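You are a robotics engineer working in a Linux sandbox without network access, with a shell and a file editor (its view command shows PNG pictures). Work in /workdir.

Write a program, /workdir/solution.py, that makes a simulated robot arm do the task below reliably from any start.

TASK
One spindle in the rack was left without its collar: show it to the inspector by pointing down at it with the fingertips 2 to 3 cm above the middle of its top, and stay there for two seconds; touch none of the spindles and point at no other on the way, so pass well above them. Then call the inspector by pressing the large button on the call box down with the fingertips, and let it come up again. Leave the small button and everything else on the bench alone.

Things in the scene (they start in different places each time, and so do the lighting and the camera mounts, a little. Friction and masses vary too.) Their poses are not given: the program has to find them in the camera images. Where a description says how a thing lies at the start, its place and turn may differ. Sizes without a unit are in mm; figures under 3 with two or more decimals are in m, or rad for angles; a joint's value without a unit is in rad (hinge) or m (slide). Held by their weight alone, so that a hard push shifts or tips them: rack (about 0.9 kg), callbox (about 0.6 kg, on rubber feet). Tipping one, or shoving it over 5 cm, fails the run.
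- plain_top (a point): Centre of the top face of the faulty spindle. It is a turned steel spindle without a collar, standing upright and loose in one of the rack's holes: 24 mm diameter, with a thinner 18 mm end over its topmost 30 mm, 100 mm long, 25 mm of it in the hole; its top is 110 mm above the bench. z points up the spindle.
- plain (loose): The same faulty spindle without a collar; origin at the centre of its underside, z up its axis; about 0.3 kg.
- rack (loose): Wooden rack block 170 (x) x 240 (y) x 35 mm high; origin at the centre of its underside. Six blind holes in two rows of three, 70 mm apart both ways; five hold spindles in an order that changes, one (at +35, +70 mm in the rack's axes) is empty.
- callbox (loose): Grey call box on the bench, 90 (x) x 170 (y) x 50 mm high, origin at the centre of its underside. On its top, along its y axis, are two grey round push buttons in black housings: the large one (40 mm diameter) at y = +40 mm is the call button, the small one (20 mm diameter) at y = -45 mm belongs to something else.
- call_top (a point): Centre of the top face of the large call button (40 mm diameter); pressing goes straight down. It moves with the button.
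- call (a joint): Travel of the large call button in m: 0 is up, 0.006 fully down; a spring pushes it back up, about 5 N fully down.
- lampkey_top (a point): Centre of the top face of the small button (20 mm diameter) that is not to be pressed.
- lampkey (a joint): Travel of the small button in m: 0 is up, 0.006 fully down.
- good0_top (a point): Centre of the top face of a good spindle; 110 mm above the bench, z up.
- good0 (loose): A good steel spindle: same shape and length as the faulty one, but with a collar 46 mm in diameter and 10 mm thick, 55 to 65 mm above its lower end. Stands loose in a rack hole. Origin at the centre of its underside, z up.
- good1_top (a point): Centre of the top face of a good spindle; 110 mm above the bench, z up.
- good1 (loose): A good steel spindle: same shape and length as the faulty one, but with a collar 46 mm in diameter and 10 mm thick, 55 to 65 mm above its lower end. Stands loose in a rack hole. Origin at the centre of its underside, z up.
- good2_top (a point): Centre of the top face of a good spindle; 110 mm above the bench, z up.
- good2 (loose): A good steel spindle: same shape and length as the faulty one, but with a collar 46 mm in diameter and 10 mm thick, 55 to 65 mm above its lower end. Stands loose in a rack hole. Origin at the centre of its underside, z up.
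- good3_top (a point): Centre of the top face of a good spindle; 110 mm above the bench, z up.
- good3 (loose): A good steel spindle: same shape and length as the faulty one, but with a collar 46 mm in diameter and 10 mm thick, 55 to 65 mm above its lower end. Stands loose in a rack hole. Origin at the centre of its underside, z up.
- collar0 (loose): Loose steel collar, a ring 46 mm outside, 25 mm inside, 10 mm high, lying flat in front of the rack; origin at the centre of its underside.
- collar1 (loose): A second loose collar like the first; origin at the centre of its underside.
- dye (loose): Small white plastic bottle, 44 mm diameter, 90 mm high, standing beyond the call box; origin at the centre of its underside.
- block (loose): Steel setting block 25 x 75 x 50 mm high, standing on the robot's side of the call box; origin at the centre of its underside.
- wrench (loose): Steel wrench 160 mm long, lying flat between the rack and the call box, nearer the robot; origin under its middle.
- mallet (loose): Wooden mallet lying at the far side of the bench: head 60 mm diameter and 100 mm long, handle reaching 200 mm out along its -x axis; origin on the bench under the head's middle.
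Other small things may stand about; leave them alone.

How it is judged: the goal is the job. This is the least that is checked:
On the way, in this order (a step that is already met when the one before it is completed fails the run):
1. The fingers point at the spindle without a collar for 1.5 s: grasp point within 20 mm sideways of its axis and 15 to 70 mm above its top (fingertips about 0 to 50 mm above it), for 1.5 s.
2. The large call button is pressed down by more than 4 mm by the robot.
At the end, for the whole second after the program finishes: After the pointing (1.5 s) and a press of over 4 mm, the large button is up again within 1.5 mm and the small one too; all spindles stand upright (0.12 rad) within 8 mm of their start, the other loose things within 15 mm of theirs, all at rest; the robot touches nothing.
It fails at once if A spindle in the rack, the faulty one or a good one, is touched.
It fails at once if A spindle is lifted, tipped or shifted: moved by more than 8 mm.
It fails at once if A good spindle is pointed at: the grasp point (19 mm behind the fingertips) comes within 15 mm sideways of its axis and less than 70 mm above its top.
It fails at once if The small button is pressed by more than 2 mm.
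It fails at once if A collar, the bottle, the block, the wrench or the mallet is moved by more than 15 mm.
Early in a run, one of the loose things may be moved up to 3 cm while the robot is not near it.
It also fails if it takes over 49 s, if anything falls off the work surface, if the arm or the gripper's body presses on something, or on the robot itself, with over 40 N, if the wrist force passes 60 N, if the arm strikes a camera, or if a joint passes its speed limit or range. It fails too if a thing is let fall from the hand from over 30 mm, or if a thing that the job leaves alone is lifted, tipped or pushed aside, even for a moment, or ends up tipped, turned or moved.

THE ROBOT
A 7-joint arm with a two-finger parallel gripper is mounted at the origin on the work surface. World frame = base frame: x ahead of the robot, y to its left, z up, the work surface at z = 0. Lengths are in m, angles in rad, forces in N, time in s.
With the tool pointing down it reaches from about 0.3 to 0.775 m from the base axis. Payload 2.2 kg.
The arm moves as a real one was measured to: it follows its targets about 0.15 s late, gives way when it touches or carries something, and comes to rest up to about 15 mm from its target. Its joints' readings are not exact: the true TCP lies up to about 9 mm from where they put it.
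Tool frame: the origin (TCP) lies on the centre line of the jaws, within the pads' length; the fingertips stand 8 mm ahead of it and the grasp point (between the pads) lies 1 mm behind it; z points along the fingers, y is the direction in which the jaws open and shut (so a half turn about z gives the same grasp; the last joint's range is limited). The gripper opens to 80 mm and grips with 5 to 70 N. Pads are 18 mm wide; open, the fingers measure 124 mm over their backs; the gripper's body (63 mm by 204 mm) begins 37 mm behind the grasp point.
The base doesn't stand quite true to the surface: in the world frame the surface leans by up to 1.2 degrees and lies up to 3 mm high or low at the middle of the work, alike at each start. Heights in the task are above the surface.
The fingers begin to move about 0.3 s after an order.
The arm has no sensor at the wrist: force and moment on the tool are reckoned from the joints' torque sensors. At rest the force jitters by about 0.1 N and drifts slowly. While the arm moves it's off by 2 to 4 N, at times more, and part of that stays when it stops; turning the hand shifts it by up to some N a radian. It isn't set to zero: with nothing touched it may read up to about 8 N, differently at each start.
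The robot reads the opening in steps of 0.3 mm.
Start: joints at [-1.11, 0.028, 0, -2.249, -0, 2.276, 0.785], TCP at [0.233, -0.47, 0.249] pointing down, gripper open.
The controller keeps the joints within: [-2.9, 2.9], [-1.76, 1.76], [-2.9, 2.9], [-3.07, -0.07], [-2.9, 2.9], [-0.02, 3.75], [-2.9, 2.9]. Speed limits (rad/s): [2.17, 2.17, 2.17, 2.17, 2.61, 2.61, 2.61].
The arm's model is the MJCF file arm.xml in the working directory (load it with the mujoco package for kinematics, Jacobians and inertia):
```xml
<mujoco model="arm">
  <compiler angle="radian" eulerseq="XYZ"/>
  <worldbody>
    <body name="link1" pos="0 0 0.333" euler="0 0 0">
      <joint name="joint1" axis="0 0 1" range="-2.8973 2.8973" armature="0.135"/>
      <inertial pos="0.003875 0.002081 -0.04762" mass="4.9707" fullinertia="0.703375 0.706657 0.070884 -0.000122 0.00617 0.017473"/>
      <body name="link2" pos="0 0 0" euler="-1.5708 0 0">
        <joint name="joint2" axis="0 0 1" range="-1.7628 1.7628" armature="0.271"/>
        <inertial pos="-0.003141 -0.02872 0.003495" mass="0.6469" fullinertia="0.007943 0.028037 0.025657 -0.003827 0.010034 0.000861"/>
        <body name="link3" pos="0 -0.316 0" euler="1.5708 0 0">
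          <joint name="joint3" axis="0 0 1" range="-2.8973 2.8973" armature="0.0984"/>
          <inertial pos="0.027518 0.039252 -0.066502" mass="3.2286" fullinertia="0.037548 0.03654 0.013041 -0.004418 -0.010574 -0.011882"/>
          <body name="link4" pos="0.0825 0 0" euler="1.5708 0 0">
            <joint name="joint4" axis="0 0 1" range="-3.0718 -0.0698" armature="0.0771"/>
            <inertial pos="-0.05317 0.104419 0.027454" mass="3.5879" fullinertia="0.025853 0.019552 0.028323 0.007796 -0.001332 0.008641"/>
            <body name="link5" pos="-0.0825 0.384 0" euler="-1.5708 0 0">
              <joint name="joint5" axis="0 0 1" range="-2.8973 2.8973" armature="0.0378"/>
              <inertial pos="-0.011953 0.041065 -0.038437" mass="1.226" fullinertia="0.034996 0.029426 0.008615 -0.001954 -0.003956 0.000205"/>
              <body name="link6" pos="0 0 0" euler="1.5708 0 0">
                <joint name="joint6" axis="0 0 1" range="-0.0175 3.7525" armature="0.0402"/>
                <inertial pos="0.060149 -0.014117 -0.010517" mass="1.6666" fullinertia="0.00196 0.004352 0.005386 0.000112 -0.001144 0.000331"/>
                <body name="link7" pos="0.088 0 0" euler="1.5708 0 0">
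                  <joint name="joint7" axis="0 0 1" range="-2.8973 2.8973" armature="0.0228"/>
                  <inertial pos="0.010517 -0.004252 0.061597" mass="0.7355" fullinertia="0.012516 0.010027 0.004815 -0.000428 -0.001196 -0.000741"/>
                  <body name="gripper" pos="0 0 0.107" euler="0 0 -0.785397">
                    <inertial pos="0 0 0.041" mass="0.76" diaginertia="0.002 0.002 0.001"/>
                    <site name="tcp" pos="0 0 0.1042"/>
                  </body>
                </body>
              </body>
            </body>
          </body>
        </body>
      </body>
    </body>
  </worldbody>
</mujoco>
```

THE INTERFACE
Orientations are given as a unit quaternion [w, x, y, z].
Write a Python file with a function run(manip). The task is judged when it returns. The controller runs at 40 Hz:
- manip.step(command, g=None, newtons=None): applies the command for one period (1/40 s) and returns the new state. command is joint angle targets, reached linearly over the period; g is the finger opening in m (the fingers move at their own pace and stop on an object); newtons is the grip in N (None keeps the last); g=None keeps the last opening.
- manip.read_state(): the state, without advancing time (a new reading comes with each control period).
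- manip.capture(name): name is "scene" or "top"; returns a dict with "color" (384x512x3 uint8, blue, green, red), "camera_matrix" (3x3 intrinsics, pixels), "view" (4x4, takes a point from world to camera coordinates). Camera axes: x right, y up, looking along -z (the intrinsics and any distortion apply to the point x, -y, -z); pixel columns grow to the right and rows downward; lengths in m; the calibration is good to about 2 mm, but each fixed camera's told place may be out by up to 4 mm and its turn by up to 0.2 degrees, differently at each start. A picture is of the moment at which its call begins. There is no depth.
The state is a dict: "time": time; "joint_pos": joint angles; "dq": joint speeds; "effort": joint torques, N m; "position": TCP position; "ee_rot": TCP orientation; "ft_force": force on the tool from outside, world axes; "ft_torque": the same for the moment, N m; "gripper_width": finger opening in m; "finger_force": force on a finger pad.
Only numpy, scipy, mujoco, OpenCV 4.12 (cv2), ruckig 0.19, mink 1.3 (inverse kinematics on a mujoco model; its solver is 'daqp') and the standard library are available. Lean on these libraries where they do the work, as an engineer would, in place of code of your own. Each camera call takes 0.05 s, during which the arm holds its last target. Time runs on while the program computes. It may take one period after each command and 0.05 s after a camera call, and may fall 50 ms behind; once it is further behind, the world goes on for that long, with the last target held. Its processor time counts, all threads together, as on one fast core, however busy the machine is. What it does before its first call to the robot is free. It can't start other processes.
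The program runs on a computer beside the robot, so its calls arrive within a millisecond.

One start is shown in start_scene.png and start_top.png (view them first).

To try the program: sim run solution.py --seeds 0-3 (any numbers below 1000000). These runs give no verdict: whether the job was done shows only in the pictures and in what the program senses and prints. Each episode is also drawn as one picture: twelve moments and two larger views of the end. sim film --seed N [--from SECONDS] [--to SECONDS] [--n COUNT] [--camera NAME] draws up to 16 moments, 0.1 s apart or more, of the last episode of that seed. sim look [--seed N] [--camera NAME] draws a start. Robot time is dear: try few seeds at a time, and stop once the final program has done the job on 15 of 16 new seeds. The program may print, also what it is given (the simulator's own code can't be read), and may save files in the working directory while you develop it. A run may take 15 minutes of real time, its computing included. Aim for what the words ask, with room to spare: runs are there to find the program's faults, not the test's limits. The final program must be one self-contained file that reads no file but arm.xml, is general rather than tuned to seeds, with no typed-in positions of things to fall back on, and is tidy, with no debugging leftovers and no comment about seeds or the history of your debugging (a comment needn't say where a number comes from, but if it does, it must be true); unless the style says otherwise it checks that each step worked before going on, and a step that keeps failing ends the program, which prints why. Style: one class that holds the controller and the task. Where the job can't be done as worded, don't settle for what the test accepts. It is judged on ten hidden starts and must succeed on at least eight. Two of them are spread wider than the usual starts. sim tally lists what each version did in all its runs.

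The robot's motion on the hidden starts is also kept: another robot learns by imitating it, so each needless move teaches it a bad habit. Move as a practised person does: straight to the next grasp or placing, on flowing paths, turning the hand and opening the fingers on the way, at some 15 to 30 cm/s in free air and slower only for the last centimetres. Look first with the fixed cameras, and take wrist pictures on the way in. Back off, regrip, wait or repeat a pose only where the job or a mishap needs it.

View /workdir/start_scene.png

View /workdir/start_top.png

```bash
cd /workdir; ls -la; sim --help; sim run --help; sim look --help; sim film --help; nproc; python --version
```

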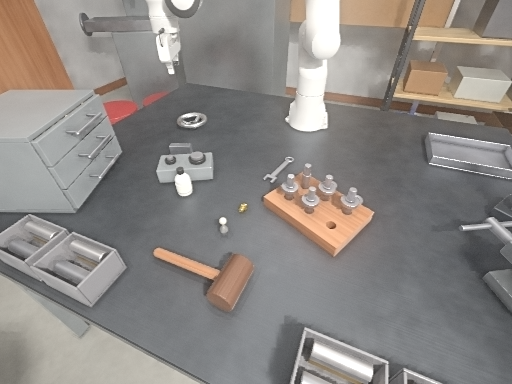

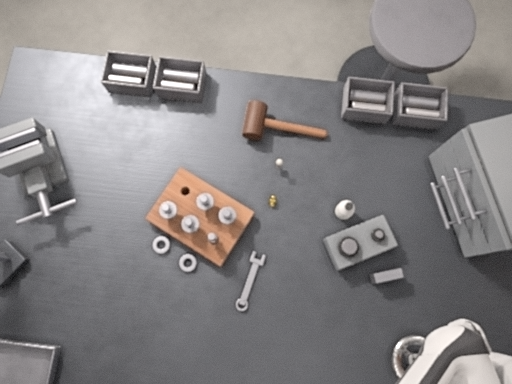

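```text
total 536
drwxr-xr-x  3 agent agent   4096 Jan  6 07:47 .
drwxr-xr-x 23 root  root    4096 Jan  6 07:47 ..
-rw-r--r--  1 agent agent   2543 Jan  1  1970 arm.xml
drwxr-xr-x  2 agent agent   4096 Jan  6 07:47 pics
-rw-r--r--  1 agent agent 259834 Jan  1  1970 start_scene.png
-rw-r--r--  1 agent agent 267313 Jan  1  1970 start_top.png
usage: sim [-h] {run,look,film,tally} ...

positional arguments:
  {run,look,film,tally}

options:
  -h, --help            show this help message and exit
usage: sim run [-h] [--seeds SEEDS] [--film] program

positional arguments:
  program

options:
  -h, --help     show this help message and exit
  --seeds SEEDS
  --film
usage: sim look [-h] [--seed SEED] [--camera CAMERA]

options:
  -h, --help       show this help message and exit
  --seed SEED
  --camera CAMERA
usage: sim film [-h] [--seed SEED] [--from START] [--to STOP] [--n N]
                [--camera CAMERA]

options:
  -h, --help       show this help message and exit
  --seed SEED
  --from START
  --to STOP
  --n N
  --camera CAMERA
4
Python 3.13.15
```

```bash
cd /workdir; mkdir -p data; cat > grab.py <<'E'
import numpy as np, pickle, os, glob
def run(manip):
    s=manip.read_state()
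    d={'state':s}
    for n in ('scene','top'):
        d[n]=manip.capture(n)
        d[n+'2']=manip.capture(n)
    k=len(glob.glob('data/g*.pkl'))
    pickle.dump(d,open(f'data/g{k:03d}.pkl','wb'))
    np.set_printoptions(precision=4,suppress=True)
    if k<2:
        print(s)
        for n in ('scene','top'):
            print({a:b for a,b in d[n].items() if a!='color'}); print(np.linalg.inv(d[n]['view']))
E
time sim run grab.py --seeds 0-3; ls data pics; sim look --seed 5; ls pics
```

```text
seed 0: ran (1.5 s)
  peaks (forces smoothed over 0.04 s; joint_speed as a share of its limit): {'wrist_N': 0.06, 'joint_speed': 0.0}
  printed:
    {'time': 0.0, 'joint_pos': array([-1.1101,  0.0307,  0.0001, -2.2481, -0.    ,  2.2763,  0.7854]), 'dq': array([-0.0026, -0.0007, -0.0022,  0.0006,  0.0011,  0.004 ,  0.0003]), 'effort': array([ -1.561 , -31.123 ,  -1.4992,  22.867 ,   0.2262,   2.83  ,
             0.0206]), 'position': array([ 0.2335, -0.4702,  0.2479]), 'ee_rot': array([-0.0006,  0.8499, -0.5269, -0.001 ]), 'ft_force': array([ 2.0029,  1.7133, -2.7336]), 'ft_torque': array([ 0.2532, -0.2089,  0.0536]), 'finger_force': 0.0, 'gripper_width': 0.080618}
    {'camera_matrix': array([[258.2682,   0.    , 254.6709],
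           [  0.    , 258.2682, 187.5346],
           [  0.    ,   0.    ,   1.    ]]), 'view': array([[-0.3836,  0.9233,  0.021 ,  0.2226],
           [-0.607 , -0.2692,  0.7477,  0.2825],
           [ 0.696 ,  0.2741,  0.6637, -1.1377],
           [ 0.    ,  0.    ,  0.    ,  1.    ]])}
    [[-0.3836 -0.607   0.696   1.0487]
     [ 0.9233 -0.2692  0.2741  0.1823]
     [ 0.021   0.7477  0.6637  0.5392]
     [ 0.      0.      0.      1.    ]]
    {'camera_matrix': array([[448.8171,   0.    , 257.7108],
           [  0.    , 448.8171, 192.7181],
           [  0.    ,   0.    ,   1.    ]]), 'view': array([[-0.024 , -0.9996, -0.017 , -0.0063],
           [ 0.9779, -0.027 ,  0.2074, -0.5857],
           [-0.2078, -0.0116,  0.9781, -1.1092],
           [ 0.    ,  0.    ,  0.    ,  1.    ]])}
    [[-0.024   0.9779 -0.2078  0.3421]
     [-0.9996 -0.027  -0.0116 -0.0349]
     [-0.017   0.2074  0.9781  1.2063]
     [ 0.      0.      0.      1.    ]]
seed 1: ran (1.5 s)
  peaks (forces smoothed over 0.04 s; joint_speed as a share of its limit): {'wrist_N': 0.06, 'joint_speed': 0.0}
seed 2: ran (1.5 s)
  peaks (forces smoothed over 0.04 s; joint_speed as a share of its limit): {'wrist_N': 0.06, 'joint_speed': 0.0}
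  printed:
    {'time': 0.0, 'joint_pos': array([-1.1101,  0.0307,  0.0001, -2.2481, -0.    ,  2.2764,  0.7854]), 'dq': array([ 0.0016,  0.0013,  0.0015, -0.0013,  0.0011,  0.0007,  0.0003]), 'effort': array([ -0.0852, -30.9785,  -0.0464,  22.5583,   0.3181,   2.6151,
            -0.0707]), 'position': array([ 0.2335, -0.4702,  0.2479]), 'ee_rot': array([-0.0006,  0.8499, -0.5269, -0.001 ]), 'ft_force': array([-0.1688,  0.0494, -2.7512]), 'ft_torque': array([ 0.0752, -0.1999, -0.011 ]), 'finger_force': 0.0, 'gripper_width': 0.080618}
    {'camera_matrix': array([[258.2682,   0.    , 254.6709],
           [  0.    , 258.2682, 187.5346],
           [  0.    ,   0.    ,   1.    ]]), 'view': array([[-0.3919,  0.92  , -0.0044,  0.249 ],
           [-0.5969, -0.2506,  0.7622,  0.2831],
           [ 0.7001,  0.3013,  0.6473, -1.1456],
           [ 0.    ,  0.    ,  0.    ,  1.    ]])}
    [[-0.3919 -0.5969  0.7001  1.0687]
     [ 0.92   -0.2506  0.3013  0.1871]
     [-0.0044  0.7622  0.6473  0.5269]
     [ 0.      0.      0.      1.    ]]
    {'camera_matrix': array([[448.8171,   0.    , 257.7108],
           [  0.    , 448.8171, 192.7181],
           [  0.    ,   0.    ,   1.    ]]), 'view': array([[-0.1035, -0.9946, -0.0116,  0.0416],
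           [ 0.9722, -0.1036,  0.2101, -0.5871],
           [-0.2101,  0.0105,  0.9776, -1.134 ],
           [ 0.    ,  0.    ,  0.    ,  1.    ]])}
    [[-0.1035  0.9722 -0.2101  0.3368]
     [-0.9946 -0.1036  0.0105 -0.0076]
     [-0.0116  0.2101  0.9776  1.2324]
     [ 0.      0.      0.      1.    ]]
seed 3: ran (1.5 s)
  peaks (forces smoothed over 0.04 s; joint_speed as a share of its limit): {'wrist_N': 0.06, 'joint_speed': 0.0}
4 run
data:
g000.pkl
g001.pkl
g002.pkl

pics:
picture: /workdir/pics/look_1.png
look_1.png

real	0m6.825s
user	0m0.036s
sys	0m0.003s
```

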